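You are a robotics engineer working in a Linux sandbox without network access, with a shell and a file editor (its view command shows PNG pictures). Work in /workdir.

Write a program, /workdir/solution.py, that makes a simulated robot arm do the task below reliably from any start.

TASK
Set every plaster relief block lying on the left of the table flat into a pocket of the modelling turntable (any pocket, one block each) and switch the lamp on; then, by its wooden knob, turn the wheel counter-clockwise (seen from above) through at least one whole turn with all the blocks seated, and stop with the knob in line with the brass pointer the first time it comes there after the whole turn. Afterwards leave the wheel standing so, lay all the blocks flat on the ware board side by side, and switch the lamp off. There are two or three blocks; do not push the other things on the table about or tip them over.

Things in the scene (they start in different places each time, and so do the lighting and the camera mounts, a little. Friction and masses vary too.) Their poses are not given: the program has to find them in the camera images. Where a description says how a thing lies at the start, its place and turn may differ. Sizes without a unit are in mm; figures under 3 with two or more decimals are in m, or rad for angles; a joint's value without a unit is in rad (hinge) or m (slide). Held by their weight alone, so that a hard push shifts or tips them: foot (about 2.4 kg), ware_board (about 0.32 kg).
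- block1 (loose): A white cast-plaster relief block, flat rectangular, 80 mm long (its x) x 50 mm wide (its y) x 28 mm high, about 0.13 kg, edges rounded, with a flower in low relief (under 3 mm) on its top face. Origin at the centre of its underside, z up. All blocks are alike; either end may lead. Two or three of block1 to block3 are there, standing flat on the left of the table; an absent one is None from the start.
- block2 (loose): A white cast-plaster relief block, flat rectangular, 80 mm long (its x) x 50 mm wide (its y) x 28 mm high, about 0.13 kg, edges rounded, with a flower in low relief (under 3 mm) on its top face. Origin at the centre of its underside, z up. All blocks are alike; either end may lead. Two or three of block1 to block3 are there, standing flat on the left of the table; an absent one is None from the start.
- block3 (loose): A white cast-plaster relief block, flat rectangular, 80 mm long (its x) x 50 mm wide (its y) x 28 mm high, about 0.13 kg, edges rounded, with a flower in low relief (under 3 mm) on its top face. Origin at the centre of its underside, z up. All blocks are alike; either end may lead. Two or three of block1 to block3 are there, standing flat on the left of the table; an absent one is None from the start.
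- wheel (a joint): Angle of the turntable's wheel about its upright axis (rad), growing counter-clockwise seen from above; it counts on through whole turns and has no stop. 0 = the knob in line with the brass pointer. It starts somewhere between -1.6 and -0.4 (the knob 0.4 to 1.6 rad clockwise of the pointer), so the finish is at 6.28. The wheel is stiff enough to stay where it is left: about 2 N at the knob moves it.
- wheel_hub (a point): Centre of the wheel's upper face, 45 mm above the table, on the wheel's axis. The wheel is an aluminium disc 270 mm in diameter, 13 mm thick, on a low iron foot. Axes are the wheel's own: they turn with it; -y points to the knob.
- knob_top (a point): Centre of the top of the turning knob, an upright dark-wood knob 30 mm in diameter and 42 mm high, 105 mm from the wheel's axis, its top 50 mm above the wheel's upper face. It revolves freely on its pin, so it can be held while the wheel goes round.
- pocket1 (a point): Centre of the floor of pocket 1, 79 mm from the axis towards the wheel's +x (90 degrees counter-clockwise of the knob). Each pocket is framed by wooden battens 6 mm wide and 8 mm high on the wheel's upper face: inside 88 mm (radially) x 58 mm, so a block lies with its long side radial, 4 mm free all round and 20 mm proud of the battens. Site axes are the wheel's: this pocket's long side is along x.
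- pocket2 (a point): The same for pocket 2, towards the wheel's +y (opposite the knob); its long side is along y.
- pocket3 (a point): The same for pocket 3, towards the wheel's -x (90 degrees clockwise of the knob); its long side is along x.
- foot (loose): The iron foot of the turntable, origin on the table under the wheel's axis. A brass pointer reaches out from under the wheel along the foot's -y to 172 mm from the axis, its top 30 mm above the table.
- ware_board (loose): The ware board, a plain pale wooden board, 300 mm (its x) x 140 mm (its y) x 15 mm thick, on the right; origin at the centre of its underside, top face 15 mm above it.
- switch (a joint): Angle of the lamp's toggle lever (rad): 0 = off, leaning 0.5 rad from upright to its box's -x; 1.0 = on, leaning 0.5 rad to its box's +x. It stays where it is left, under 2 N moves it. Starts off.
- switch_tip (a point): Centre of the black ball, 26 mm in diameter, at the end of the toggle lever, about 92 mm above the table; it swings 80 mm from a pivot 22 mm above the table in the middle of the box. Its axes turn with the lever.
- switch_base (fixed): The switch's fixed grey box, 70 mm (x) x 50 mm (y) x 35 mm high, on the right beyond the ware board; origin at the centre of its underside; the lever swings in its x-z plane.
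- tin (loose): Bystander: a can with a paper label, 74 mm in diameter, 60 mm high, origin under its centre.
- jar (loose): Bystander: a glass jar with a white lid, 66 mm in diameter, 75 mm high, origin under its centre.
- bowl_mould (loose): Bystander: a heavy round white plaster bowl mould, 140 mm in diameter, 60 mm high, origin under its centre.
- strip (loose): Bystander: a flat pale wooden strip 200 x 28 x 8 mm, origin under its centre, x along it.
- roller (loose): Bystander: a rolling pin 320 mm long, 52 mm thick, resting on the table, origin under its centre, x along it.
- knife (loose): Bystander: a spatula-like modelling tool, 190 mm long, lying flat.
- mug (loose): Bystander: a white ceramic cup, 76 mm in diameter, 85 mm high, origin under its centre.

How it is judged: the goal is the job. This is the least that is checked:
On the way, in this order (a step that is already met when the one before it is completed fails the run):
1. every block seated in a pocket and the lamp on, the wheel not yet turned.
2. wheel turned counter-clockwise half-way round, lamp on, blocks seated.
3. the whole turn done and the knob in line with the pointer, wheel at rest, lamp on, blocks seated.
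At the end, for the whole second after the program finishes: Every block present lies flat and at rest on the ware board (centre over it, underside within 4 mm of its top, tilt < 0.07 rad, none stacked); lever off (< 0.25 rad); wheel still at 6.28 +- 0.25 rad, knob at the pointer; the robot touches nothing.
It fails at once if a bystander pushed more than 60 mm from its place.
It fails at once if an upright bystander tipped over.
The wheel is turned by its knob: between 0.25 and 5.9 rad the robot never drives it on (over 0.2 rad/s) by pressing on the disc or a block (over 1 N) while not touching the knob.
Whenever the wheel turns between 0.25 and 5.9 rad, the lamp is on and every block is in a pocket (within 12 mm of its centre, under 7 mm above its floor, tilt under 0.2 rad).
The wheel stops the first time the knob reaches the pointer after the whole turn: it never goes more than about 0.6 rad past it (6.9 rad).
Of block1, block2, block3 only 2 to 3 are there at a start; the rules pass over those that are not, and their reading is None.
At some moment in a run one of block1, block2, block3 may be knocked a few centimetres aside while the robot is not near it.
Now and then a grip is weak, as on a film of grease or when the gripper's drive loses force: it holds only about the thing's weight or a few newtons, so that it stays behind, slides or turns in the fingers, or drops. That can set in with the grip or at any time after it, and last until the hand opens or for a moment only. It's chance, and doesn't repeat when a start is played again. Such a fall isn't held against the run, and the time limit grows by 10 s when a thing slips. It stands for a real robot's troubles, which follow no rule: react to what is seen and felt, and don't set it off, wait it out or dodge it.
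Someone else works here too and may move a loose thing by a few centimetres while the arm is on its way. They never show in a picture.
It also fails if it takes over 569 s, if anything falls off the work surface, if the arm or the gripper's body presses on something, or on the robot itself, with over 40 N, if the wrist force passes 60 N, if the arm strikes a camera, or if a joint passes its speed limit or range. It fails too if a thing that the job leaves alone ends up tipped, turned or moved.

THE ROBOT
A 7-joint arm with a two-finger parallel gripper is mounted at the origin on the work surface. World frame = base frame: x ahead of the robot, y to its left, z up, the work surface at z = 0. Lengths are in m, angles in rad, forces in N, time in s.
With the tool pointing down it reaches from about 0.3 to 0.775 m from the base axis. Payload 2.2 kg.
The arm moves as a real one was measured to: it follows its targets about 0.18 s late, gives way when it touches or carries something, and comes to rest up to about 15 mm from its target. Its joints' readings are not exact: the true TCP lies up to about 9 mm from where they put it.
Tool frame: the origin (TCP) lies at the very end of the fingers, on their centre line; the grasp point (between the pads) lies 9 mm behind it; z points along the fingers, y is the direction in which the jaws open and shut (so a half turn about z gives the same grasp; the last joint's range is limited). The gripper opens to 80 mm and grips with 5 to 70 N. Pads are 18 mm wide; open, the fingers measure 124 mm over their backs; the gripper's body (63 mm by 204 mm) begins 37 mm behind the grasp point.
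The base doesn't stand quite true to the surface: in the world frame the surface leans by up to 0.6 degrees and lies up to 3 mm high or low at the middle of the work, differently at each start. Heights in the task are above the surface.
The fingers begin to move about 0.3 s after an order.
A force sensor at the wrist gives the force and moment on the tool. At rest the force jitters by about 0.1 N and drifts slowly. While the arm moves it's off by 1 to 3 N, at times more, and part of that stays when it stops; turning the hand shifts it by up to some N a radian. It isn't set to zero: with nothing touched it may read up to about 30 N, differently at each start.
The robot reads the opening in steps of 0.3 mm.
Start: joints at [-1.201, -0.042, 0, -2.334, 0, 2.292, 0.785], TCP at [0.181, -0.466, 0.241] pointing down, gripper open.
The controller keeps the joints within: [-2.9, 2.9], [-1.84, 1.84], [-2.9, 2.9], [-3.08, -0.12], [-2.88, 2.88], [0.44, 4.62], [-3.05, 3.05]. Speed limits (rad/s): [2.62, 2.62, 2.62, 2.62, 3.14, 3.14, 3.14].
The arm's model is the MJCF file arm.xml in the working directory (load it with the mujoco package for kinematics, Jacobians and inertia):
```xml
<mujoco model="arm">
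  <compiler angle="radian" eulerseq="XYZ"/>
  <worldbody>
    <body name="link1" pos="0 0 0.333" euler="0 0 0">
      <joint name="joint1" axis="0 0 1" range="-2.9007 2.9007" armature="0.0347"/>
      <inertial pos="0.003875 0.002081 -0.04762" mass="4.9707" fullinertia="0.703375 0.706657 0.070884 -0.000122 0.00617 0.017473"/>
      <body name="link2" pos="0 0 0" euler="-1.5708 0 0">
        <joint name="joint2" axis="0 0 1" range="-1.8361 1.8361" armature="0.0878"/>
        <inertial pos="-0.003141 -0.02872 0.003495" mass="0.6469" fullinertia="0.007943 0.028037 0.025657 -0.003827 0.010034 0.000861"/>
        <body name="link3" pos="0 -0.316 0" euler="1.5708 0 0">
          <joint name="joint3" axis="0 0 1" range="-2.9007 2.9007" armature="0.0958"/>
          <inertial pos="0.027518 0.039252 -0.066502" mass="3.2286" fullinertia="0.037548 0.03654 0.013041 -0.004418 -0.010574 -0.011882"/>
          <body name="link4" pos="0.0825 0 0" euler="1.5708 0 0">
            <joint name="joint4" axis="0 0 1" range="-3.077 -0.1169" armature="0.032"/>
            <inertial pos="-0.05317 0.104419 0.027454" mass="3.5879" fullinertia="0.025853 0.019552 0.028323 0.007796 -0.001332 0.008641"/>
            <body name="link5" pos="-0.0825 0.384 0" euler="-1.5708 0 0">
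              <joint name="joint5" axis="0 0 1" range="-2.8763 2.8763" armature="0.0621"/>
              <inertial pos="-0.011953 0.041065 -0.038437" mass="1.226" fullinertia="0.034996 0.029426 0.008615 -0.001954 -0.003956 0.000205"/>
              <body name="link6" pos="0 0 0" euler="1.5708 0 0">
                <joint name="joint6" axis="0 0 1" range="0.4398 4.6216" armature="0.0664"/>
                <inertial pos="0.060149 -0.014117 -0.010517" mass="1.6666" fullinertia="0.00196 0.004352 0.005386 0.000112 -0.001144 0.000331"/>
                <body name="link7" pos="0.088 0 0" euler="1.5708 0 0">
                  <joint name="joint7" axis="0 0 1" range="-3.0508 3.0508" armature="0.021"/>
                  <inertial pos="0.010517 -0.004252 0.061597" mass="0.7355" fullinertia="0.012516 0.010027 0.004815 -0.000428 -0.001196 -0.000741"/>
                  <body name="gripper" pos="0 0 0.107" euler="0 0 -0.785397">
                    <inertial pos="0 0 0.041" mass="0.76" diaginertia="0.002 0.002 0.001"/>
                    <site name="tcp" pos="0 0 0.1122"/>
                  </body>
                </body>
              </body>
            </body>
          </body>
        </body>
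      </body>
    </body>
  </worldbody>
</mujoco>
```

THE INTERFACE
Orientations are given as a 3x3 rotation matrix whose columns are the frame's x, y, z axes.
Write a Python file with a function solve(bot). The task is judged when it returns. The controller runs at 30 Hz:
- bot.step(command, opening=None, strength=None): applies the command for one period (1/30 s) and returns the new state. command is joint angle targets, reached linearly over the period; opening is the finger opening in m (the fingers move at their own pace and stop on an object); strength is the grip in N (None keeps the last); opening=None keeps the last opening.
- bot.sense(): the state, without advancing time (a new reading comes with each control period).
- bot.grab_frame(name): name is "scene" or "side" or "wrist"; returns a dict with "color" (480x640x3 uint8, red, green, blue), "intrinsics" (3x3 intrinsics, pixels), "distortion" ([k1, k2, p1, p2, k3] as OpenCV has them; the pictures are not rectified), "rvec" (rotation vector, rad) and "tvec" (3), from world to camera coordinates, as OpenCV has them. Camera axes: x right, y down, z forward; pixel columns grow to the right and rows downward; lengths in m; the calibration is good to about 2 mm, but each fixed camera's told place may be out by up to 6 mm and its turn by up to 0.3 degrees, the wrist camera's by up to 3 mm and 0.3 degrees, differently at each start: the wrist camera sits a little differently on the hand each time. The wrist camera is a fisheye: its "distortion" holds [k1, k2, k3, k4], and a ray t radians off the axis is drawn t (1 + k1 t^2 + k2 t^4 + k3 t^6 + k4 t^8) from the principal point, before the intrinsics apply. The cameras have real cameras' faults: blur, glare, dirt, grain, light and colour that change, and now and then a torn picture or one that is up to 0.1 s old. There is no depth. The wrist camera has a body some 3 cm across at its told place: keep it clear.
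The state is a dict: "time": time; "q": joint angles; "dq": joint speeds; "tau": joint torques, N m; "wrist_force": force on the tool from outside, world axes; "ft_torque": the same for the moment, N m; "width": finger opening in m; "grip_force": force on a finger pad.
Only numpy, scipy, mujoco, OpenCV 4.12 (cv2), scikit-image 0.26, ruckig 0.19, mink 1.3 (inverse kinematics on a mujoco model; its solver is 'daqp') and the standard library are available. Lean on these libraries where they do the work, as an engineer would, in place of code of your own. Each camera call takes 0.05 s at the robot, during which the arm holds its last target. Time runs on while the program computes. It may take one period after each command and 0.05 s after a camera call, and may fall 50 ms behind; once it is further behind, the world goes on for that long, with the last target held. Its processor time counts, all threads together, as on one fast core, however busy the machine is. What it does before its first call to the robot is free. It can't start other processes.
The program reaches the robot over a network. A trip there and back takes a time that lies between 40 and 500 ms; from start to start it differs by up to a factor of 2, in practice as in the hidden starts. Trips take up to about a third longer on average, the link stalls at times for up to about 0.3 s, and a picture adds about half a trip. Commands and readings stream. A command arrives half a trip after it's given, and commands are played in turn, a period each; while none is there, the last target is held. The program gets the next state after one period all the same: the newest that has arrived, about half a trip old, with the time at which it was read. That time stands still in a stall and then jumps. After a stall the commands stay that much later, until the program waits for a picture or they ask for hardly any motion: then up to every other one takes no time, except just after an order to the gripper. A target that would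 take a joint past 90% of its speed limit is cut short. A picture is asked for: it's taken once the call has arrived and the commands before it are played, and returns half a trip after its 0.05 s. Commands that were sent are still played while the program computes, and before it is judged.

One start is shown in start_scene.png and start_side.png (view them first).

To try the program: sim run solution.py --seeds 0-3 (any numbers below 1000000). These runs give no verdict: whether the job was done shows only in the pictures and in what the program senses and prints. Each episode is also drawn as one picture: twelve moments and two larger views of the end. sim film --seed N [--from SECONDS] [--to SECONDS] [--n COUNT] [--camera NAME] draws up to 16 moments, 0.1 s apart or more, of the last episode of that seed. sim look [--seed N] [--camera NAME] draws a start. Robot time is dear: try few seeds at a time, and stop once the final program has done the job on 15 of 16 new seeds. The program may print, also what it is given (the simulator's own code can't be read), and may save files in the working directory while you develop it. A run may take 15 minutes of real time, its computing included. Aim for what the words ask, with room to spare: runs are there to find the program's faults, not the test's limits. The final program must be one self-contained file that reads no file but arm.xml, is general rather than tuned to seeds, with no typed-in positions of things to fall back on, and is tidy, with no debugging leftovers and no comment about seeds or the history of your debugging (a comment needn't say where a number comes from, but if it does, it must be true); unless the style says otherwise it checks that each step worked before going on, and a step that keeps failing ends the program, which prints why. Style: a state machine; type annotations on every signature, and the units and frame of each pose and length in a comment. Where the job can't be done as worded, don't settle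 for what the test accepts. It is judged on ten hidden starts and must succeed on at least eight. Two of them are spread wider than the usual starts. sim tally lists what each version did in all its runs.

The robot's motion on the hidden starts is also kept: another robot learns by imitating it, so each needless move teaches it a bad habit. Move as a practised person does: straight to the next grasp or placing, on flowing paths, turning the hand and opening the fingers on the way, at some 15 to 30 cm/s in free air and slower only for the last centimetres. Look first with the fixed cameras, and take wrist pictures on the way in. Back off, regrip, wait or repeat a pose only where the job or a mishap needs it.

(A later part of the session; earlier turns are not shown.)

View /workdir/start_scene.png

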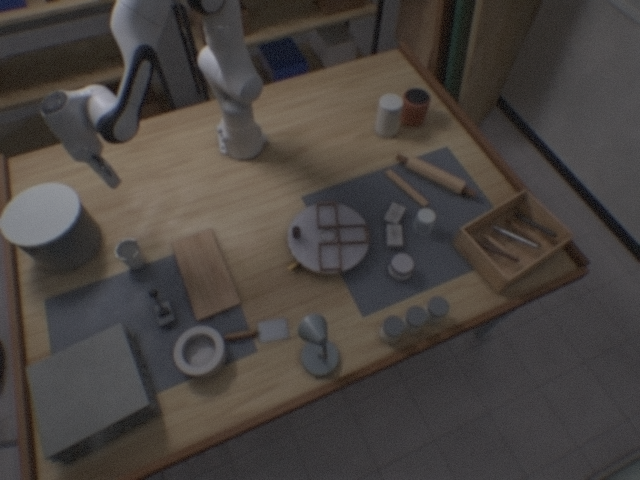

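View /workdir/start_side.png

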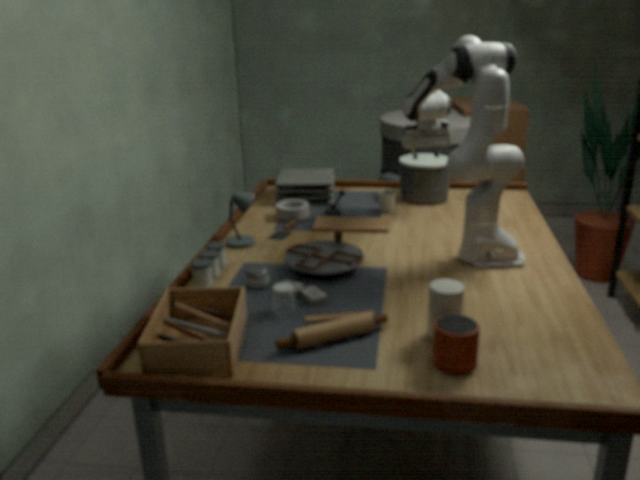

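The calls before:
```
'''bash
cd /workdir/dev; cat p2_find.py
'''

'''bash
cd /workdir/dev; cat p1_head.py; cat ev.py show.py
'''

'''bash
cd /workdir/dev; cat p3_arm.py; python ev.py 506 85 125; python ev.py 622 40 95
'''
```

```text

def colour_at(view: View, points: Array) -> Array:
    """Median log colour (red, green, blue) at world points (m)."""
    return np.median(view.sample(view.image, view.project(points)[None])[0], axis=0)


def trace(view: View, outline: Array, pose: Pose) -> float:
    """How well (-1..1) the visible part of an outline at `pose` follows the picture's edges."""
    pixels, along = view.project_outline(outline, pose)
    seen = view.sample(view.clear, pixels[None], cv2.INTER_NEAREST)[0] > 0
    column, row = np.minimum(np.round(pixels[seen] / 2).astype(int), np.array(view.edges.shape[::-1]) - 1).T
    agreement = view.edges[row, column] * (along[seen, 0] + 1j * along[seen, 1]) ** 2
    return float(agreement.real.sum() / max(seen.sum(), len(outline) / 3))


# Fixed cameras: rough places (to about 1 cm) of everything, searched for over the arm's reach.

FIXED_FLOOR = 0.005   # log colour per cell: fainter edges are ignored
REACH = (0.24, 0.82)  # m from the base axis: where things are looked for


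def in_reach(grid: Grid) -> Array:
    """Which cells lie where things are looked for."""
    radius = np.linalg.norm(grid.points, axis=2)
    return (radius > REACH[0]) & (radius < REACH[1])


def half_table(side: int, cell: float) -> Grid:
    """The arm's reach ahead of it on the left (+1), on the right (-1) or in the middle (0)."""
    return Grid(np.array([REACH[1] / 2 + 0.09, 0.31 * side]), np.array([0.32, 0.33]), cell)


def survey_wheel(scene: View, grid: Grid) -> tuple[float, Pose]:
    """Score and hub pose of the wheel."""
    outline = np.vstack([pocket_frames(BATTEN_WIDTH / 2, 0.004),
                         circle([0, 0, 0], WHEEL_RADIUS, 0.008)])
    outline[:, 2] = 0.75 * BATTEN_HEIGHT
    yaws = np.arange(-np.pi, np.pi, 0.06)
    scores = match(scene, outline, grid, WHEEL_TOP, yaws, FIXED_FLOOR)
    return peaks(scores, grid, WHEEL_TOP, yaws, 1, 0.0)[0]


def survey_upright(scene: View, side: View, size: tuple[float, float]) -> tuple[float, Pose]:
    """Score and pose of the jar or tin: a round top of this radius and height (m) in both views."""
    grid, yaws = half_table(1, 0.0025), np.zeros(1)
    top = circle([0, 0, size[1]], size[0], 0.002)
    from_side = match(side, top, grid, 0.0, yaws, FIXED_FLOOR)
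    scores = match(scene, top, grid, 0.0, yaws, FIXED_FLOOR)
    scores += 0.5 * ndimage.maximum_filter(from_side, (1, 7, 13))
    found = peaks(scores, grid, 0.0, yaws, 4, 0.05)

    def is_shadow(pose: Pose) -> bool:
        inside, outside = (colour_at(scene, apply(pose, circle([0, 0, size[1]], r, 0.003)[:, :3]))
                           for r in (size[0] / 2, size[0] + 0.012))
        return bool(np.mean(inside - outside) < -0.08)

    return next((f for f in found if not is_shadow(f[1])), found[0])


def survey_blocks(scene: View, grid: Grid, z: float, allowed: Array) -> list[Pose]:
    """White rectangles of a block's size standing at height `z` (m), clearest first.

    The clearest one shows the plaster's colour, which brings out those lying on pale wood.
    """
    yaws, top = np.arange(0, np.pi, np.pi / 36), BLOCK[2] - 0.001
    outline, around = rectangle(BLOCK, top, 0.002), rectangle(BLOCK + 0.024, top, 0.004)
    face = np.vstack([rectangle(BLOCK - inset, top, 0.004) for inset in (0.012, 0.024, 0.036)])

    def white_ones(scores: Array, least: float) -> list[tuple[Array, Pose]]:
        found = [(colour_at(scene, apply(pose, face[:, :3])), pose)
                 for score, pose in peaks(scores * allowed, grid, z, yaws, 8, 0.045) if score > least]
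        return [(colour, pose) for colour, pose in found
                if colour[2] - colour_at(scene, apply(pose, around[:, :3]))[2] > 0.08]

    by_edges = match(scene, outline, grid, z, yaws, FIXED_FLOOR)
    if not (found := white_ones(by_edges, 0.3)):
        return []
    plaster = found[0][0]
    red, green, blue = np.moveaxis(cv2.GaussianBlur(scene.image, (0, 0), 1.2) - plaster, 2, 0)
    likeness = -np.hypot(np.clip((red - blue) / 0.25, -1, 1), np.minimum(green, 0) / 0.5)
    by_colour = match(scene, outline, grid, z, yaws, 0.05, likeness)
    blocks = []
    for colour, pose in white_ones((by_edges + by_colour) / 2, 0.47):
        overlaps = any(clearance(block, apply(pose, face[:, :3])) < -0.006 for block in blocks)
        if -0.07 < (colour - plaster) @ [1, 0, -1] < 0.1 and not overlaps:
            blocks.append(pose)
    return blocks


def survey_board(views: Sequence[View], grid: Grid) -> tuple[float, Pose]:
    """Score and pose of the ware board; a second view counts half."""
    outline, yaws = rectangle(BOARD, 0.8 * BOARD[2], 0.004), np.arange(-0.75, 0.75, 0.03)
    scores = sum(weight * match(view, outline, grid, 0.0, yaws, FIXED_FLOOR)
                 for view, weight in zip(views, (1.0, 0.5)))
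    return peaks(scores * in_reach(grid), grid, 0.0, yaws, 1, 0.0)[0]


def survey_switch(scene: View, side: View, board: Pose) -> list[Pose]:
    """Likely poses of the switch box beyond the board: a dark ball over a dark box in both views."""
    grid = Grid(board[:2, 3] + [0.06, -0.19], np.array([0.17, 0.11]), 0.003)
    yaws = np.arange(-0.4, 0.41, 0.1)

    def dark_spots(view: View, inner: float, outer: float) -> Array:
        """Darker than the surroundings on all sides; `inner` and `outer` are radii in m."""
        grey = view.image.mean(axis=2)
        px = view.intrinsics[0, 0] / np.linalg.norm(view.eye - board[:3, 3])
        spot = cv2.GaussianBlur(grey, (0, 0), inner * px)
        brush = cv2.getStructuringElement(cv2.MORPH_ELLIPSE, (2 * round(outer * px) + 1,) * 2)
        return np.tanh(cv2.morphologyEx(spot, cv2.MORPH_BLACKHAT, brush) / 0.25)

    cues = []
    for view in (scene, side):
        box = view.plan(grid, SWITCH_BOX[2] * 0.7, dark_spots(view, 0.010, 0.055))[0]
        spots, balls = dark_spots(view, 0.004, 0.020), []
        for yaw in yaws:
            ball = apply(make_pose([*grid.centre, 0.0], yaw), ball_centre(-LEVER_LEAN))
            balls.append(view.plan(Grid(ball, grid.reach, grid.cell), ball[2], spots)[0])
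        cues += [np.broadcast_to(box, np.shape(balls)), ndimage.maximum_filter(balls, (1, 3, 5))]
    scores = np.mean(cues, axis=0) + 0.5 * np.min(cues, axis=0) - 0.1 * np.abs(yaws)[:, None, None]
    return [pose for _, pose in peaks(scores * in_reach(grid), grid, 0.0, yaws, 3, 0.08)]


# Wrist camera: exact poses, in the frame that the joints' readings give where the picture is taken.

WRIST_FLOOR = 0.006  # log colour per cell: fainter edges are ignored


def see_blocks(view: View, near: Pose, reach: float, count: int) -> list[Pose]:
    """Blocks lying flower up within `reach` (m) of `near` and at about its height, nearest first."""
    grid = Grid(near[:2, 3], np.array([reach, reach]), 0.00125 if reach < 0.1 else 0.0017)
    relief, yaws = flower(0.0015), np.arange(0, np.pi, np.pi / 32)
    scores = match(view, np.vstack([relief, rectangle(BLOCK, BLOCK[2], 0.002)]), grid, near[2, 3],
                   yaws, WRIST_FLOOR)
    face = np.vstack([rectangle(BLOCK - inset, BLOCK[2], 0.003) for inset in np.arange(0.008, 0.045, 0.008)])

    def is_block(pose: Pose) -> bool:
        """A faint flower counts only on an evenly lit face; an overexposed face needs a clear outline."""
        points = apply(pose, face[:, :3])
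        if (seen := view.sees(points)).sum() < 20:
            return False
        grey = view.sample(view.image, view.project(points[seen])[None])[0].mean(axis=1)
        unevenness = np.ptp(np.percentile(grey, [3, 95]))
        white = np.percentile(view.image[::4, ::4].mean(axis=2), 99.5)
        if np.median(grey) > white - 0.035 and unevenness < 0.3:
            if trace(view, block_silhouette(apply(np.linalg.inv(pose), view.eye)), pose) > 0.62:
                return True
        return trace(view, relief, pose) > (0.2 if unevenness < 0.5 else 0.35)

    blocks = []
    for score, guess in peaks(scores, grid, near[2, 3], yaws, count, 0.04):
        if score < 0.12:
            break
        found = fit(view, block_silhouette, guess, (0.004, 0.004, 0.008, 0.03, 0.03, 0.08),
                    (8, 5, 3), 0.012)
        if (found.support > 0.55 and np.abs(found.pose[:2, 3] - grid.centre).max() < reach - 0.004
                and is_block(found.pose)):
            blocks.append(found.pose)
    return sorted(blocks, key=lambda pose: apart(pose, near))


def see_wheel(view: View, near: Pose, reach: float, turn: float) -> Pose | None:
    """The hub's pose, within `reach` (m) and `turn` (rad) of `near`, from the brown battens."""
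    brown = view.image[..., 0] - view.image[..., 1]
    grid = Grid(near[:2, 3], np.array([reach, reach]), 0.002)
    yaws = yaw_of(near) + np.arange(-turn, turn, 0.025)
    scores = match(view, batten_edges(), grid, near[2, 3], yaws, 0.015,
                   cv2.GaussianBlur(brown, (0, 0), 4.0))
    found = max((fit(view, batten_silhouette, guess, (0.005, 0.005, 0.006, 0.003, 0.003, 0.05),
                     (24, 12, 5, 3), 0.008, brown)
                 for _, guess in peaks(scores, grid, near[2, 3], yaws, 3, 0.012)),
                key=lambda f: (f.support - 0.5) * np.sqrt(f.visible))
    needed = 0.52 if apart(found.pose, near) < 0.02 else 0.68
    return found.pose if found.support > needed and found.visible > 0.06 else None


def see_pointer(view: View, wheel: Pose, yaws: Array) -> tuple[float, float]:
    """Score of the brass pointer and the wheel's yaw (rad, among `yaws`) that puts the knob at it."""
    z, half, root = POINTER_TOP - WHEEL_TOP, POINTER_WIDTH / 2, WHEEL_RADIUS + 0.005
    neck = POINTER_LENGTH - half
    corners = [(-half, -root, z), (-half, -neck, z), (0, -POINTER_LENGTH, z), (half, -neck, z),
               (half, -root, z)]
    outline = np.vstack([line(a, b, 0.001) for a, b in itertools.pairwise(corners)])
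    poses = [make_pose(wheel[:3, 3], yaw) for yaw in yaws]

    def colours(x: float) -> Array:
        strip = line((x, -root - 0.004, z), (x, -neck, z), 0.002)[:, :3]
        pixels = view.project(np.array([apply(pose, strip) for pose in poses]))
        return np.median(view.sample(view.image, pixels.reshape(len(poses), -1, 2)), axis=1)

    middle = (colours(-0.003) + colours(0.003)) / 2
    flanks = [middle - colours(x) for x in (-half - 0.003, half + 0.003)]
    yellower = np.min([f[:, 1] - f[:, 2] for f in flanks], axis=0)
    brighter = np.min([f[:, 1] for f in flanks], axis=0)
    scores = (np.array([trace(view, outline, pose) for pose in poses])
              + 0.5 * np.tanh(yellower / 0.15) + 0.25 * np.tanh(brighter / 0.3))
    scores *= view.sees(np.array([apply(pose, np.array([0, -neck, z])) for pose in poses]))
    scores = ndimage.gaussian_filter1d(scores, 1.0)
    return float(scores.max()), float(yaws[scores.argmax()])


def see_board(view: View, near: Pose) -> Pose | None:
    """The ware board's pose, within a few centimetres of `near`."""
    grid = Grid(near[:2, 3], np.array([0.06, 0.06]), 0.002)
    yaws = yaw_of(near) + np.arange(-0.3, 0.3, 0.015)
    outline, woody = rectangle(BOARD, BOARD[2], 0.002), view.image[..., 0] - view.image[..., 2]
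    scores = (match(view, outline, grid, near[2, 3], yaws, 0.02)
              + match(view, outline, grid, near[2, 3], yaws, 0.05, woody)
              - np.linalg.norm(grid.points - grid.centre, axis=2))
    guess = peaks(scores, grid, near[2, 3], yaws, 1, 0.0)[0][1]
    found = fit(view, board_silhouette, guess, (0.004, 0.004, 0.002, 0.002, 0.002, 0.03),
                (6, 4), 0.02)
    return found.pose if found.support > 0.45 else None


def see_switch(view: View, near: Pose) -> Pose | None:
    """The switch box's pose, within a few centimetres of `near`, while its lever is off."""
    grid = Grid(near[:2, 3], np.array([0.05, 0.05]), 0.0015)
    yaws = yaw_of(near) + np.arange(-0.7, 0.7, 0.04)
    outline = np.vstack([circle(ball_centre(-LEVER_LEAN), BALL_RADIUS, 0.0007),
                         rectangle(SWITCH_BOX, SWITCH_BOX[2], 0.002)])
    scores = match(view, outline, grid, near[2, 3], yaws, 2 * WRIST_FLOOR)
    guess = peaks(scores, grid, near[2, 3], yaws, 1, 0.0)[0][1]
    found = fit(view, switch_silhouette, guess, (0.004, 0.004, 0.006, 0.004, 0.004, 0.08),
                (8, 5, 3), 0.015)
    lean = see_lever(view, found.pose)
    return found.pose if found.support > 0.55 and lean is not None and abs(lean + LEVER_LEAN) < 0.1 else None


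def see_lever(view: View, switch: Pose) -> float | None:
    """The lever's lean (rad from upright towards the box's +x), from the rim of its ball."""
    grid = Grid(switch[:2, 3], np.array([0.06, 0.06]), 0.001)
    local = (grid.points - switch[:2, 3]) @ switch[:2, :2]
    best = 0.45, None
    for height in (0.092, 0.097, 0.102):
        rim = circle([0, 0, height], 1.03 * BALL_RADIUS, 0.001)
        scores = (match(view, rim, grid, switch[2, 3], np.zeros(1), WRIST_FLOOR)[0]
                  + match(view, rim, grid, switch[2, 3], np.zeros(1), 0.02, -view.image.mean(axis=2))[0]) / 2
        lean = np.arcsin(np.clip(local[..., 0] / LEVER_LENGTH, -1, 1))
        scores *= ((np.abs(local[..., 1]) < 0.01)
                   & (np.abs(LEVER_PIVOT + LEVER_LENGTH * np.cos(lean) - height) < 0.005))
        if scores.max() > best[0]:
            best = scores.max(), float(lean.flat[scores.argmax()])
    return best[1]


def see_upright(view: View, near: Pose, size: tuple[float, float]) -> Pose | None:
    """The pose of the jar or tin (radius and height in m), within a few centimetres of `near`."""
    grid, yaws = Grid(near[:2, 3], np.array([0.05, 0.05]), 0.0015), np.zeros(1)
    scores = match(view, circle([0, 0, size[1]], size[0], 0.001), grid, near[2, 3], yaws, 0.02)
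    score, pose = peaks(scores, grid, near[2, 3], yaws, 1, 0.0)[0]
    return pose if score > 0.45 else None


def see_held_block(view: View, tool: Pose, expected: Hold) -> Hold | None:
    """How the block sits in the hand: it may have slid, swung or straightened between the pads."""
    relief, grid, yaws = flower(0.002), Grid(np.zeros(2), np.array([0.024, 0.004]), 0.0008), np.zeros(1)
    outline = np.vstack([relief, rectangle(BLOCK - 0.001, BLOCK[2], 0.002),
                         line((BLOCK[0] / 2, -0.022, 0.0), (BLOCK[0] / 2, 0.022, 0.0), 0.001)])
    leans = (expected.lean, 0.0) if abs(expected.lean) > 0.05 else (expected.lean,)
    best = 0.7, None
    for swing in (0.0, -0.2, 0.2, -0.4, 0.4, -0.6, 0.6):
        spread = (0.002, 0.002, 0.004, 0.02 + 0.3 * abs(expected.lean), 0.1 if swing else 0.04, 0.01)
        for lean in leans:
            frame = tool @ Hold(expected.grip, expected.swing + swing, lean).pose
            scores = match(view.in_frame(frame), outline, grid, 0.0, yaws, 0.004)
            for _, slid in peaks(scores, grid, 0.0, yaws, 3, 0.005):
                pose = fit(view, block_features, frame @ slid, spread, (10, 6, 4), 0.006).pose
                silhouette = block_silhouette(apply(np.linalg.inv(pose), view.eye))
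                likeness = trace(view, relief, pose) + trace(view, silhouette, pose)
                likeness -= 0.2 * abs(swing) + 6.0 * abs(slid[0, 3])
                if likeness > best[0]:
                    best = likeness, Hold.of(np.linalg.inv(tool) @ pose)
        if best[0] > 1.05:
            break
    return best[1]
```

```text
"""Load plaster blocks on a turntable, turn it once under the lamp, and unload them.

Conventions: lengths in m, angles in rad, forces in N, times in s, pixels in px.  A `Pose` is a
4x4 matrix, in the world (robot base) frame unless its comment names another frame.  A `Hand` is
[x, y, z, yaw, roll] of the TCP in the world frame: the tool points down, its x axis (the wrist
camera's side) heads along `yaw`, and `roll` leans it about that axis.
"""
from __future__ import annotations

import copy
import itertools
from dataclasses import dataclass, field
from enum import Enum, auto
from functools import cached_property
from typing import Any, Callable, Sequence

import cv2
import mink
import mujoco
import numpy as np
import ruckig
from scipy import fft, ndimage, optimize
from scipy.spatial.transform import Rotation

Array = np.ndarray
Pose = np.ndarray
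Hand = np.ndarray

# Sizes of the things, m, each in its own frame.
BLOCK = np.array([0.080, 0.050, 0.028])
BLOCK_ROUNDING = 0.002
BLOCK_CORNERS = np.array(list(itertools.product((-0.041, 0.041), (-0.026, 0.026), (0.0, 0.029))))
BOARD = np.array([0.300, 0.140, 0.015])
WHEEL_RADIUS, WHEEL_TOP = 0.135, 0.045           # the top is above the table
POCKET, POCKET_RADIUS = np.array([0.088, 0.058]), 0.079
BATTEN_WIDTH, BATTEN_HEIGHT = 0.006, 0.008
KNOB_ORBIT, KNOB_RADIUS, KNOB_HEIGHT = 0.105, 0.015, 0.050
POINTER_LENGTH, POINTER_WIDTH, POINTER_TOP = 0.172, 0.014, 0.030
SWITCH_BOX = np.array([0.070, 0.050, 0.035])
LEVER_PIVOT, LEVER_LENGTH, BALL_RADIUS = 0.022, 0.080, 0.013
LEVER_LEAN = 0.5                                 # rad from upright at either end stop
JAR = (0.033, 0.075)                             # radius, height
TIN = (0.037, 0.060)                             # radius, height
PADS = np.array([0.0, 0.0, -0.006])              # tool frame: where the pads press on a block


# ---------------------------------------------------------------------------------- geometry

def wrap(angle: Any, period: float = 2 * np.pi) -> Any:
    """The angle (rad) brought within half a period of zero."""
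    return (angle + period / 2) % period - period / 2


def heading(angle: float) -> Array:
    """The horizontal unit vector at `angle` (rad) from +x."""
    return np.array([np.cos(angle), np.sin(angle), 0.0])


def make_pose(position: Sequence[float], yaw: float = 0.0) -> Pose:
    """An upright pose at `position` (m), turned by `yaw` (rad)."""
    pose = np.eye(4)
    pose[:2, :2] = [[np.cos(yaw), -np.sin(yaw)], [np.sin(yaw), np.cos(yaw)]]
    pose[:3, 3] = position
    return pose


def apply(pose: Pose, points: Array) -> Array:
    """Points (m) given in the frame `pose`, in that frame's parent."""
    return points @ pose[:3, :3].T + pose[:3, 3]


def yaw_of(pose: Pose) -> float:
    """Heading (rad) of the pose's x axis."""
    return float(np.arctan2(pose[1, 0], pose[0, 0]))


def tilt_of(pose: Pose) -> float:
    """Angle (rad) between the pose's z axis and the vertical."""
    return float(np.arccos(np.clip(pose[2, 2], -1.0, 1.0)))


def apart(a: Pose, b: Pose) -> float:
    """Horizontal distance (m) between two poses."""
    return float(np.linalg.norm(a[:2, 3] - b[:2, 3]))


def tool_pose(hand: Hand) -> Pose:
    """The tool frame that a `Hand` stands for."""
    pose = make_pose(hand[:3])
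    pose[:3, :3] = Rotation.from_euler("ZX", [hand[3], np.pi + hand[4]]).as_matrix()
    return pose


def clearance(block: Pose, obstacles: Array) -> float:
    """Least distance (m) from a block's sides to points (m, world) beside it; negative inside it."""
    local = apply(np.linalg.inv(block), obstacles)
    outside = np.abs(local[local[:, 2] > 0.012, :2]) - BLOCK[:2] / 2
    distance = np.linalg.norm(np.maximum(outside, 0), axis=1) + np.minimum(outside.max(axis=1), 0)
    return float(distance.min(initial=1.0))


def at_height(block: Pose, z: float, eye: Array) -> Pose:
    """A block slid along the line of sight from `eye` (m, world) until it stands at height `z` (m)."""
    sight = apply(block, np.array([0.0, 0.0, BLOCK[2]])) - eye
    return make_pose(sight * (z - block[2, 3]) / sight[2]) @ block


@dataclass
class Hold:
    """How a block sits between the pads, which keep it square to the hand."""
    grip: Array   # m, block frame: the point between the pads
    swing: float  # rad about the jaws' axis, positive with the camera's end down
    lean: float   # rad towards one pad

    @classmethod
    def of(cls, held: Pose) -> Hold:
        """The hold of a block at `held` (tool frame)."""
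        held = held @ make_pose(np.zeros(3), 0.0 if held[0, 0] > 0 else np.pi)
        return cls(apply(np.linalg.inv(held), PADS), np.arcsin(held[2, 0]), np.arcsin(held[1, 2]))

    @property
    def pose(self) -> Pose:
        """The block's pose in the tool frame."""
        pose = make_pose(PADS)
        pose[:3, :3] = Rotation.from_euler("YX", [-self.swing, np.pi + self.lean]).as_matrix()
        return pose @ make_pose(-self.grip)


def pocket_pose(wheel: Pose, index: int) -> Pose:
    """Centre of the floor of pocket 0..2, x pointing outwards; `wheel` is the hub's pose."""
    angle = index * np.pi / 2
    return wheel @ make_pose(POCKET_RADIUS * heading(angle), angle)


def knob_top(wheel: Pose) -> Array:
    """Centre of the knob's top (m, world)."""
    return apply(wheel, np.array([0.0, -KNOB_ORBIT, KNOB_HEIGHT]))


def ball_centre(lean: float) -> Array:
    """Centre of the lever's ball (m, switch box frame) at `lean` rad from upright towards +x."""
    return np.array([LEVER_LENGTH * np.sin(lean), 0.0, LEVER_PIVOT + LEVER_LENGTH * np.cos(lean)])


# An outline is an N x 6 array in a thing's own frame: edge points (m) and their outward normals.

def line(start: Sequence[float], end: Sequence[float], step: float) -> Array:
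    """Outline of a level line with points `step` m apart; the normals point to its right."""
    start, end = np.asarray(start, float), np.asarray(end, float)
    length = np.linalg.norm(end - start)
    count = max(2, round(length / step))
    points = start + np.outer((np.arange(count) + 0.5) / count, end - start)
    normal = np.cross((end - start) / length, [0.0, 0.0, 1.0])
    return np.hstack([points, np.tile(normal, (count, 1))])


def rectangle(size: Sequence[float], z: float, step: float) -> Array:
    """Outline of a level rectangle of `size` (m) about the origin at height `z` (m)."""
    corners = [(sx * size[0] / 2, sy * size[1] / 2, z)
               for sx, sy in ((1, 1), (-1, 1), (-1, -1), (1, -1), (1, 1))]
    return np.vstack([line(a, b, step) for a, b in itertools.pairwise(corners)])


def circle(centre: Sequence[float], radius: float, step: float) -> Array:
    """Outline of a level circle (m) with points `step` m apart."""
    angles = np.linspace(0, 2 * np.pi, round(2 * np.pi * radius / step), endpoint=False)
    normals = np.column_stack([np.cos(angles), np.sin(angles), np.zeros_like(angles)])
    return np.hstack([centre + radius * normals, normals])


def disc(centre: Sequence[float], radius: float) -> Array:
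    """Circles that cover a level disc (m) too closely for a finger to fit between them."""
    return np.vstack([circle(centre, r, 0.006 if r == radius else 0.012)
                      for r in np.arange(radius, 0.002, -0.012)])


def moved(pose: Pose, outline: Array) -> Array:
    """An outline given in the frame `pose`, in that frame's parent."""
    return np.hstack([apply(pose, outline[:, :3]), outline[:, 3:] @ pose[:3, :3].T])


def bosses(step: float) -> Array:
    """Outline of the seven round bosses of the flower on a block (m, block frame)."""
    centres = [np.zeros(3)] + [0.0135 * heading(k * np.pi / 3) for k in range(6)]
    return np.vstack([circle(c + [0, 0, BLOCK[2]], 0.0053, step) for c in centres])


def chevrons(step: float) -> Array:
    """Outline of the chevrons at either end of the flower (m, block frame)."""
    return np.vstack([line((sx * 0.032, 0, BLOCK[2]), (sx * 0.023, sy * 0.013, BLOCK[2]), step)
                      for sx in (-1, 1) for sy in (-1, 1)])


def flower(step: float) -> Array:
    """Outline of the whole relief; the chevrons count double, as the bosses also match one boss off."""
    return np.vstack([bosses(step), chevrons(step / 2)])


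def pocket_frames(margin: float, step: float) -> Array:
    """Rectangles on the battens' tops, `margin` m outside the three pockets (wheel frame)."""
    frame = rectangle(POCKET + 2 * margin, BATTEN_HEIGHT, step)
    return np.vstack([moved(pocket_pose(np.eye(4), k), frame) for k in range(3)])


def box_silhouette(size: Array, rounding: float, eye: Array, step: float) -> Array:
    """Silhouette of a rounded box standing on its origin, seen from `eye` (m, box frame)."""
    centre, half = np.array([0.0, 0.0, size[2] / 2]), size / 2 - rounding
    eye = eye - centre
    parts = []
    for along in range(3):
        i, j = (along + 1) % 3, (along + 2) % 3
        for si, sj in itertools.product((-1, 1), repeat=2):
            if (si * eye[i] > half[i]) == (sj * eye[j] > half[j]):
                continue
            count = max(2, round(2 * half[along] / step))
            points = np.zeros((count, 3))
            points[:, along] = np.linspace(-0.9, 0.9, count) * half[along]
            points[:, i], points[:, j] = si * half[i], sj * half[j]
            normal = np.cross(np.eye(3)[along], points[0] - eye)
            normal *= np.sign(normal @ points[0]) / np.linalg.norm(normal)
            parts.append(np.hstack([points + centre + rounding * normal,
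                                    np.tile(normal, (count, 1))]))
    return np.vstack(parts)


def block_silhouette(eye: Array) -> Array:
    """Silhouette of a block seen from `eye` (m, block frame)."""
    return box_silhouette(BLOCK, BLOCK_ROUNDING, eye, 0.002)


def block_features(eye: Array) -> Array:
    """Silhouette and bosses of a block seen from `eye` (m, block frame)."""
    return np.vstack([block_silhouette(eye), bosses(0.003)])


def board_silhouette(eye: Array) -> Array:
    """Silhouette of the ware board seen from `eye` (m, board frame)."""
    return box_silhouette(BOARD, 0.0005, eye, 0.004)


def batten_edges() -> Array:
    """Both edges of the battens' tops (m, wheel frame)."""
    inner = pocket_frames(0.0, 0.002)
    inner[:, 3:] *= -1
    return np.vstack([inner, pocket_frames(BATTEN_WIDTH, 0.002)])


def batten_silhouette(eye: Array) -> Array:
    """The batten edges that hide their side face from `eye` (m, wheel frame); those faces are dull."""
    edges = batten_edges()
    return edges[np.sum((eye - edges[:, :3]) * edges[:, 3:], axis=1) < 0.1 * eye[2]]


def switch_silhouette(eye: Array) -> Array:
    """Rim of the ball, switched off, and top of the box, seen from `eye` (m, switch box frame)."""
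    facing = make_pose(ball_centre(-LEVER_LEAN))
    facing[:3, :3] = Rotation.align_vectors([eye - facing[:3, 3]], [[0, 0, 1]])[0].as_matrix()
    return np.vstack([moved(facing, circle(np.zeros(3), BALL_RADIUS, 0.001)),
                      rectangle(SWITCH_BOX - 0.001, SWITCH_BOX[2], 0.003)])


# ------------------------------------------------------------------------------------ vision

@dataclass
class Grid:
    """A level raster about `centre`, reaching `reach` to each side (m, world x and y)."""
    centre: Array
    reach: Array
    cell: float  # m

    def grown(self, cells: int) -> Grid:
        """The same raster with `cells` more cells on every side."""
        return Grid(self.centre, np.asarray(self.reach) + cells * self.cell, self.cell)

    @property
    def shape(self) -> Array:
        """Number of cells along x and y."""
        return 2 * np.round(np.asarray(self.reach) / self.cell + 1e-6).astype(int) + 1

    @property
    def points(self) -> Array:
        """World x, y (m) of every cell."""
        index = np.moveaxis(np.indices(self.shape), 0, -1)
        return self.centre[:2] + (index - self.shape // 2) * self.cell


class View:
    """One calibrated picture, kept as log colours so that edges count by their contrast."""

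    def __init__(self, frame: dict, blur: float) -> None:
        self.intrinsics = np.asarray(frame["intrinsics"], float)
        self.distortion = np.asarray(frame["distortion"], float)
        self.lens = cv2.fisheye if len(self.distortion) == 4 else cv2
        self.rvec = np.asarray(frame["rvec"], float)
        self.tvec = np.asarray(frame["tvec"], float)
        self.rotation = Rotation.from_rotvec(self.rvec).as_matrix()  # world to camera
        self.eye = -self.rotation.T @ self.tvec                      # m, world
        self.colour = cv2.GaussianBlur(frame["color"].astype(np.float32), (0, 0), blur)
        self.image = np.log(self.colour + 0.15 * self.colour.mean())
        self.clear = np.ones(self.image.shape[:2], np.uint8)         # 0 where the view is blocked

    def project(self, points: Array) -> Array:
        """Pixels (column, row) of world points (m)."""
        points = np.ascontiguousarray(points, float).reshape(-1, 1, 3)
        return self.lens.projectPoints(points, self.rvec, self.tvec, self.intrinsics,
                                       self.distortion)[0].reshape(-1, 2)

    def project_outline(self, outline: Array, pose: Pose) -> tuple[Array, Array]:
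        """Pixels of an outline placed at `pose`, and the unit direction it runs in at each."""
        points, normals = np.hsplit(moved(pose, outline), 2)
        tangents = np.cross(normals, np.where(outline[:, 5:] == 0, pose[:3, 2], self.eye - points))
        pixels, ahead = np.split(self.project(np.vstack([points, points + 1e-4 * tangents])), 2)
        return pixels, (ahead - pixels) / np.linalg.norm(ahead - pixels, axis=1, keepdims=True)

    @cached_property
    def edges(self) -> Array:
        """The picture's own edge field, at half size."""
        return edge_field(cv2.pyrDown(self.image), 0.003)

    def hide(self, points: Array) -> None:
        """Ignore what lies behind the convex hull of these world points (m)."""
        hull = cv2.convexHull(np.clip(self.project(points), -2000, 2000).astype(np.int32))
        cv2.fillConvexPoly(self.clear, hull, 0)

    def without(self, hulls: Sequence[Array]) -> View:
        """A copy of the view in which these hulls of world points (m) are hidden too."""
        view = copy.copy(self)
        view.clear = self.clear.copy()
        for points in hulls:
            view.hide(points)
        return view

    def in_frame(self, pose: Pose) -> View:
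        """A copy of the view that takes points in the frame `pose` in place of world points."""
        view = copy.copy(self)
        view.rotation, view.tvec = self.rotation @ pose[:3, :3], self.rotation @ pose[:3, 3] + self.tvec
        view.rvec, view.eye = Rotation.from_matrix(view.rotation).as_rotvec(), -view.rotation.T @ view.tvec
        return view

    def sees(self, points: Array) -> Array:
        """Which of the world points (m) are in the picture and not hidden."""
        return self.sample(self.clear, self.project(points)[None], cv2.INTER_NEAREST)[0] > 0

    @staticmethod
    def sample(image: Array, pixels: Array, mode: int = cv2.INTER_LINEAR) -> Array:
        """Values of `image` at a 2-D array of pixels; zero outside it."""
        return cv2.remap(image, pixels.astype(np.float32), None, mode)

    def plan(self, grid: Grid, z: float, image: Array | None = None) -> tuple[Array, Array]:
        """The picture as seen from above on the plane at height `z` (m), and where it is valid."""
        corner = np.append(grid.centre[:2] - grid.shape // 2 * grid.cell, z)
        to_camera = np.column_stack([self.rotation[:, 1] * grid.cell, self.rotation[:, 0] * grid.cell,
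                                     self.rotation @ corner + self.tvec])
        maps = self.lens.initUndistortRectifyMap(
            self.intrinsics, self.distortion, np.eye(3), np.linalg.inv(to_camera),
            tuple(int(n) for n in grid.shape[::-1]), cv2.CV_32FC1)
        plan = cv2.remap(self.image if image is None else image, *maps, cv2.INTER_LINEAR,
                         borderMode=cv2.BORDER_REPLICATE)
        return plan, cv2.remap(self.clear, *maps, cv2.INTER_NEAREST)


def edge_field(plan: Array, floor: float) -> Array:
    """Edge normals as complex numbers, fading for edges fainter than the grain or `floor` (per cell).

    For one channel this is the direction in which it falls; for colours, which may go either
    way, it is that direction squared.
    """
    rows, columns = (cv2.Scharr(plan, -1, dx, 1 - dx, scale=1 / 32) for dx in (0, 1))
    if plan.ndim == 2:
        return -(rows + 1j * columns) / np.sqrt(rows ** 2 + columns ** 2 + floor ** 2)
    rr, cc, rc = (cv2.GaussianBlur(cv2.transform(product, np.full((1, 3), 1 / 3)), (0, 0), 0.8)
                  for product in (rows * rows, columns * columns, rows * columns))
    return (rr - cc + 2j * rc) / (rr + cc + floor ** 2 + 2 * np.quantile((rr + cc)[::3, ::3], 0.4))


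def match(view: View, outline: Array, grid: Grid, z: float, yaws: Array, floor: float,
          image: Array | None = None) -> Array:
    """Share of the outline that lies on edges running its way, for each yaw and grid cell.

    The outline's frame stands upright at height `z` (m, world).  With a one-channel `image`,
    only edges that fall from inside to outside count.
    """
    margin = int(np.linalg.norm(outline[:, :2], axis=1).max() / grid.cell) + 2
    wide = grid.grown(margin)
    size = [fft.next_fast_len(int(n)) for n in wide.shape]
    spectrum = np.zeros((len(yaws), *size), np.complex64)
    for height in np.unique(outline[:, 2].round(4)):
        layer = outline[outline[:, 2].round(4) == height]
        plan, valid = view.plan(wide, z + height, image)
        edges = edge_field(plan, floor) * cv2.erode(valid, np.ones((3, 3), np.uint8))
        turns = np.exp(1j * yaws)[:, None]
        spots = turns * (layer[:, 0] + 1j * layer[:, 1]) / grid.cell + margin * (1 + 1j)
        kernels = np.zeros_like(spectrum)
        np.add.at(kernels, (np.arange(len(yaws))[:, None], spots.real.round().astype(int),
                            spots.imag.round().astype(int)),
                  (turns * (layer[:, 3] + 1j * layer[:, 4])) ** (2 if image is None else 1) / len(outline))
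        spectrum += fft.fft2(edges.astype(np.complex64), size) * fft.fft2(kernels).conj()
    return fft.ifft2(spectrum).real[:, :grid.shape[0], :grid.shape[1]]


def peaks(scores: Array, grid: Grid, z: float, yaws: Array, count: int,
          spacing: float) -> list[tuple[float, Pose]]:
    """The best-scoring poses at height `z` (m), at least `spacing` m apart, best first."""
    best, points, found = scores.max(axis=0), grid.points, []
    for _ in range(count):
        i, j = np.unravel_index(best.argmax(), best.shape)
        found.append((float(best[i, j]), make_pose([*points[i, j], z], yaws[scores[:, i, j].argmax()])))
        best[np.linalg.norm(points - points[i, j], axis=2) < spacing] = -np.inf
    return found


@dataclass
class Fit:
    """A pose fitted to a picture, and how well the picture bears it out."""
    pose: Pose
    support: float  # share of the visible outline that lies on an edge
    visible: float  # share of the outline that is in view


def fit(view: View, silhouette: Callable[[Array], Array], guess: Pose, spread: Sequence[float],
        searches: Sequence[int], contrast: float, image: Array | None = None) -> Fit:
    """Move `guess` until its silhouette lies on the picture's edges.

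    `spread` is the guess's uncertainty along and about its own axes (m, rad), `searches` the
    distances (px) searched in successive rounds, `contrast` the slope of a clear edge (per px).
    With a one-channel `image`, only edges that fall from inside to outside count.
    """
    def shifted(change: Array) -> Pose:
        step = make_pose(change[:3] * spread[:3])
        step[:3, :3] = cv2.Rodrigues(change[3:] * spread[3:])[0]
        return guess @ step

    spread, change = np.asarray(spread), np.zeros(6)
    for search in searches:
        pose = shifted(change)
        whole = silhouette(apply(np.linalg.inv(pose), view.eye))
        outline = whole[view.sees(apply(pose, whole[:, :3]))]
        if len(outline) < 12:
            return Fit(pose, 0.0, 0.0)
        pixels, along = view.project_outline(outline, pose)
        across = along[:, ::-1] * [1, -1]

        offsets = np.arange(-search - 1.5, search + 2)
        lines = pixels[:, None] + offsets[:, None] * across[:, None]
        profile = np.mean([view.sample(view.image if image is None else image,
                                       lines + k * along[:, None]) for k in (-2, 0, 2)], axis=0)
        slope = np.diff(profile, axis=1)
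        strength = np.sqrt(np.mean(slope ** 2, axis=2)) if image is None else np.maximum(-slope, 0)
        valid = view.sample(view.clear, lines, cv2.INTER_NEAREST)
        strength *= valid[:, 1:] * valid[:, :-1]
        before, here, after = strength[:, :-2], strength[:, 1:-1], strength[:, 2:]
        distance = np.arange(-search, search + 1)
        merit = np.tanh(here / (3 * contrast)) * (here >= before) * (here > after)
        rows = np.arange(len(pixels))
        at = rows, np.argmax(merit * np.exp(-0.5 * (distance / search) ** 2), axis=1)
        bend = np.minimum(before[at] - 2 * here[at] + after[at], -1e-9)
        shift = distance[at[1]] + np.clip(0.5 * (before[at] - after[at]) / bend, -0.5, 0.5)
        targets = pixels + shift[:, None] * across
        weight = np.minimum(here[at] / contrast, 1.0) * (merit[at] > 0)

        def misses(change: Array) -> Array:
            seen = view.project(apply(shifted(change), outline[:, :3]))
            return np.sum((seen - targets) * across, axis=1)

        jacobian = optimize.approx_fprime(change, misses, 1e-3)
        miss_at_guess = misses(change) - jacobian @ change
        for scale in np.geomspace(search, 0.5 + search / 8, 8):  # px; outliers count less and less
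            trust = weight / (1 + ((miss_at_guess + jacobian @ change) / scale) ** 2) ** 2
            weighted = jacobian.T * trust / 4
            change = -np.linalg.solve(weighted @ jacobian + np.eye(6), weighted @ miss_at_guess)
    support = np.mean((np.abs(misses(change)) < 2.0) & (weight > 0.5))
    return Fit(shifted(change), float(support), len(outline) / len(whole))

import pickle,sys
sys.path.insert(0,"/workdir")
L=pickle.load(open('/workdir/data/r%s.pkl'%sys.argv[1],'rb')); a,b=(float(x) for x in sys.argv[2:4]) if len(sys.argv)>3 else (0,1e9)
last=None;n=0
for e in L['ev']:
    key=e[:16]; n=n+1 if key==last and ' fit block' in e else 0; last=key
    if a<=float(e[:6])<=b and (n<2 if ' fit block' in e else True): print(e)
from common import *
import sys; sys.path.insert(0,'/workdir'); import solution as S
s=sys.argv[1]; L=pickle.load(open('/workdir/data/r%s.pkl'%s,'rb'))
if '-q' not in sys.argv: print('\n'.join(L['ev']))
ims=[]; sel=[int(x) for x in sys.argv[2:] if x[0]!='-']
for i,f in enumerate(L['f']):
    if (sel and i not in sel) or (not sel and f['name']!='wrist'): continue
    im=f['color'].copy(); v=S.View(f,1)
    for n,p,sup in f['fits']:
        for u in v.project(S.apply(p,getattr(S,n)(S.apply(np.linalg.inv(p),v.eye))[::2,:3])): cv2.circle(im,tuple(np.round(u).astype(int)),1,(255,0,0) if sup<.6 else (0,255,0),-1)
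    cv2.putText(im,'%d %s'%(i,f['tag']),(5,25),0,0.9,(255,255,0),2); ims.append(im if sel else cv2.resize(im,None,fx=.7,fy=.7,interpolation=cv2.INTER_AREA))
n=min(len(ims),3 if sel else 4)
while len(ims)%n: ims.append(ims[0]*0)
save('/workdir/pics/a.png',np.vstack([np.hstack(ims[i:i+n]) for i in range(0,len(ims),n)]))
log=L['log']; x=np.array([l[1] for l in log]); q=np.array([l[2]['q'] for l in log]); F=np.array([l[2]['wrist_force'] for l in log]); p=np.array([fk(a)[0] for a in q]); k=np.arange(len(q))
from scipy.spatial import cKDTree
off=[]
for i in k:
    seg=x[max(0,i-40):i+1,:3]; seg=np.vstack([np.linspace(seg[:-1],seg[1:],8).reshape(-1,3),seg]); e=p[i]-seg; off.append(e[np.linalg.norm(e,axis=1).argmin()])
plot('/workdir/pics/b.png',[('xyz',k,x[:,:3]),('yaw roll',k,x[:,3:]),('speed',k,np.r_[0,np.linalg.norm(np.diff(x[:,:3],axis=0),axis=1)*30]),('off path mm',k,1e3*np.array(off).clip(-.008,.008)),('F',k,F-F[0]),('w, g',k,[[l[2]['width']*1e3,l[2]['grip_force']] for l in log])],w=2000,h=240)
```

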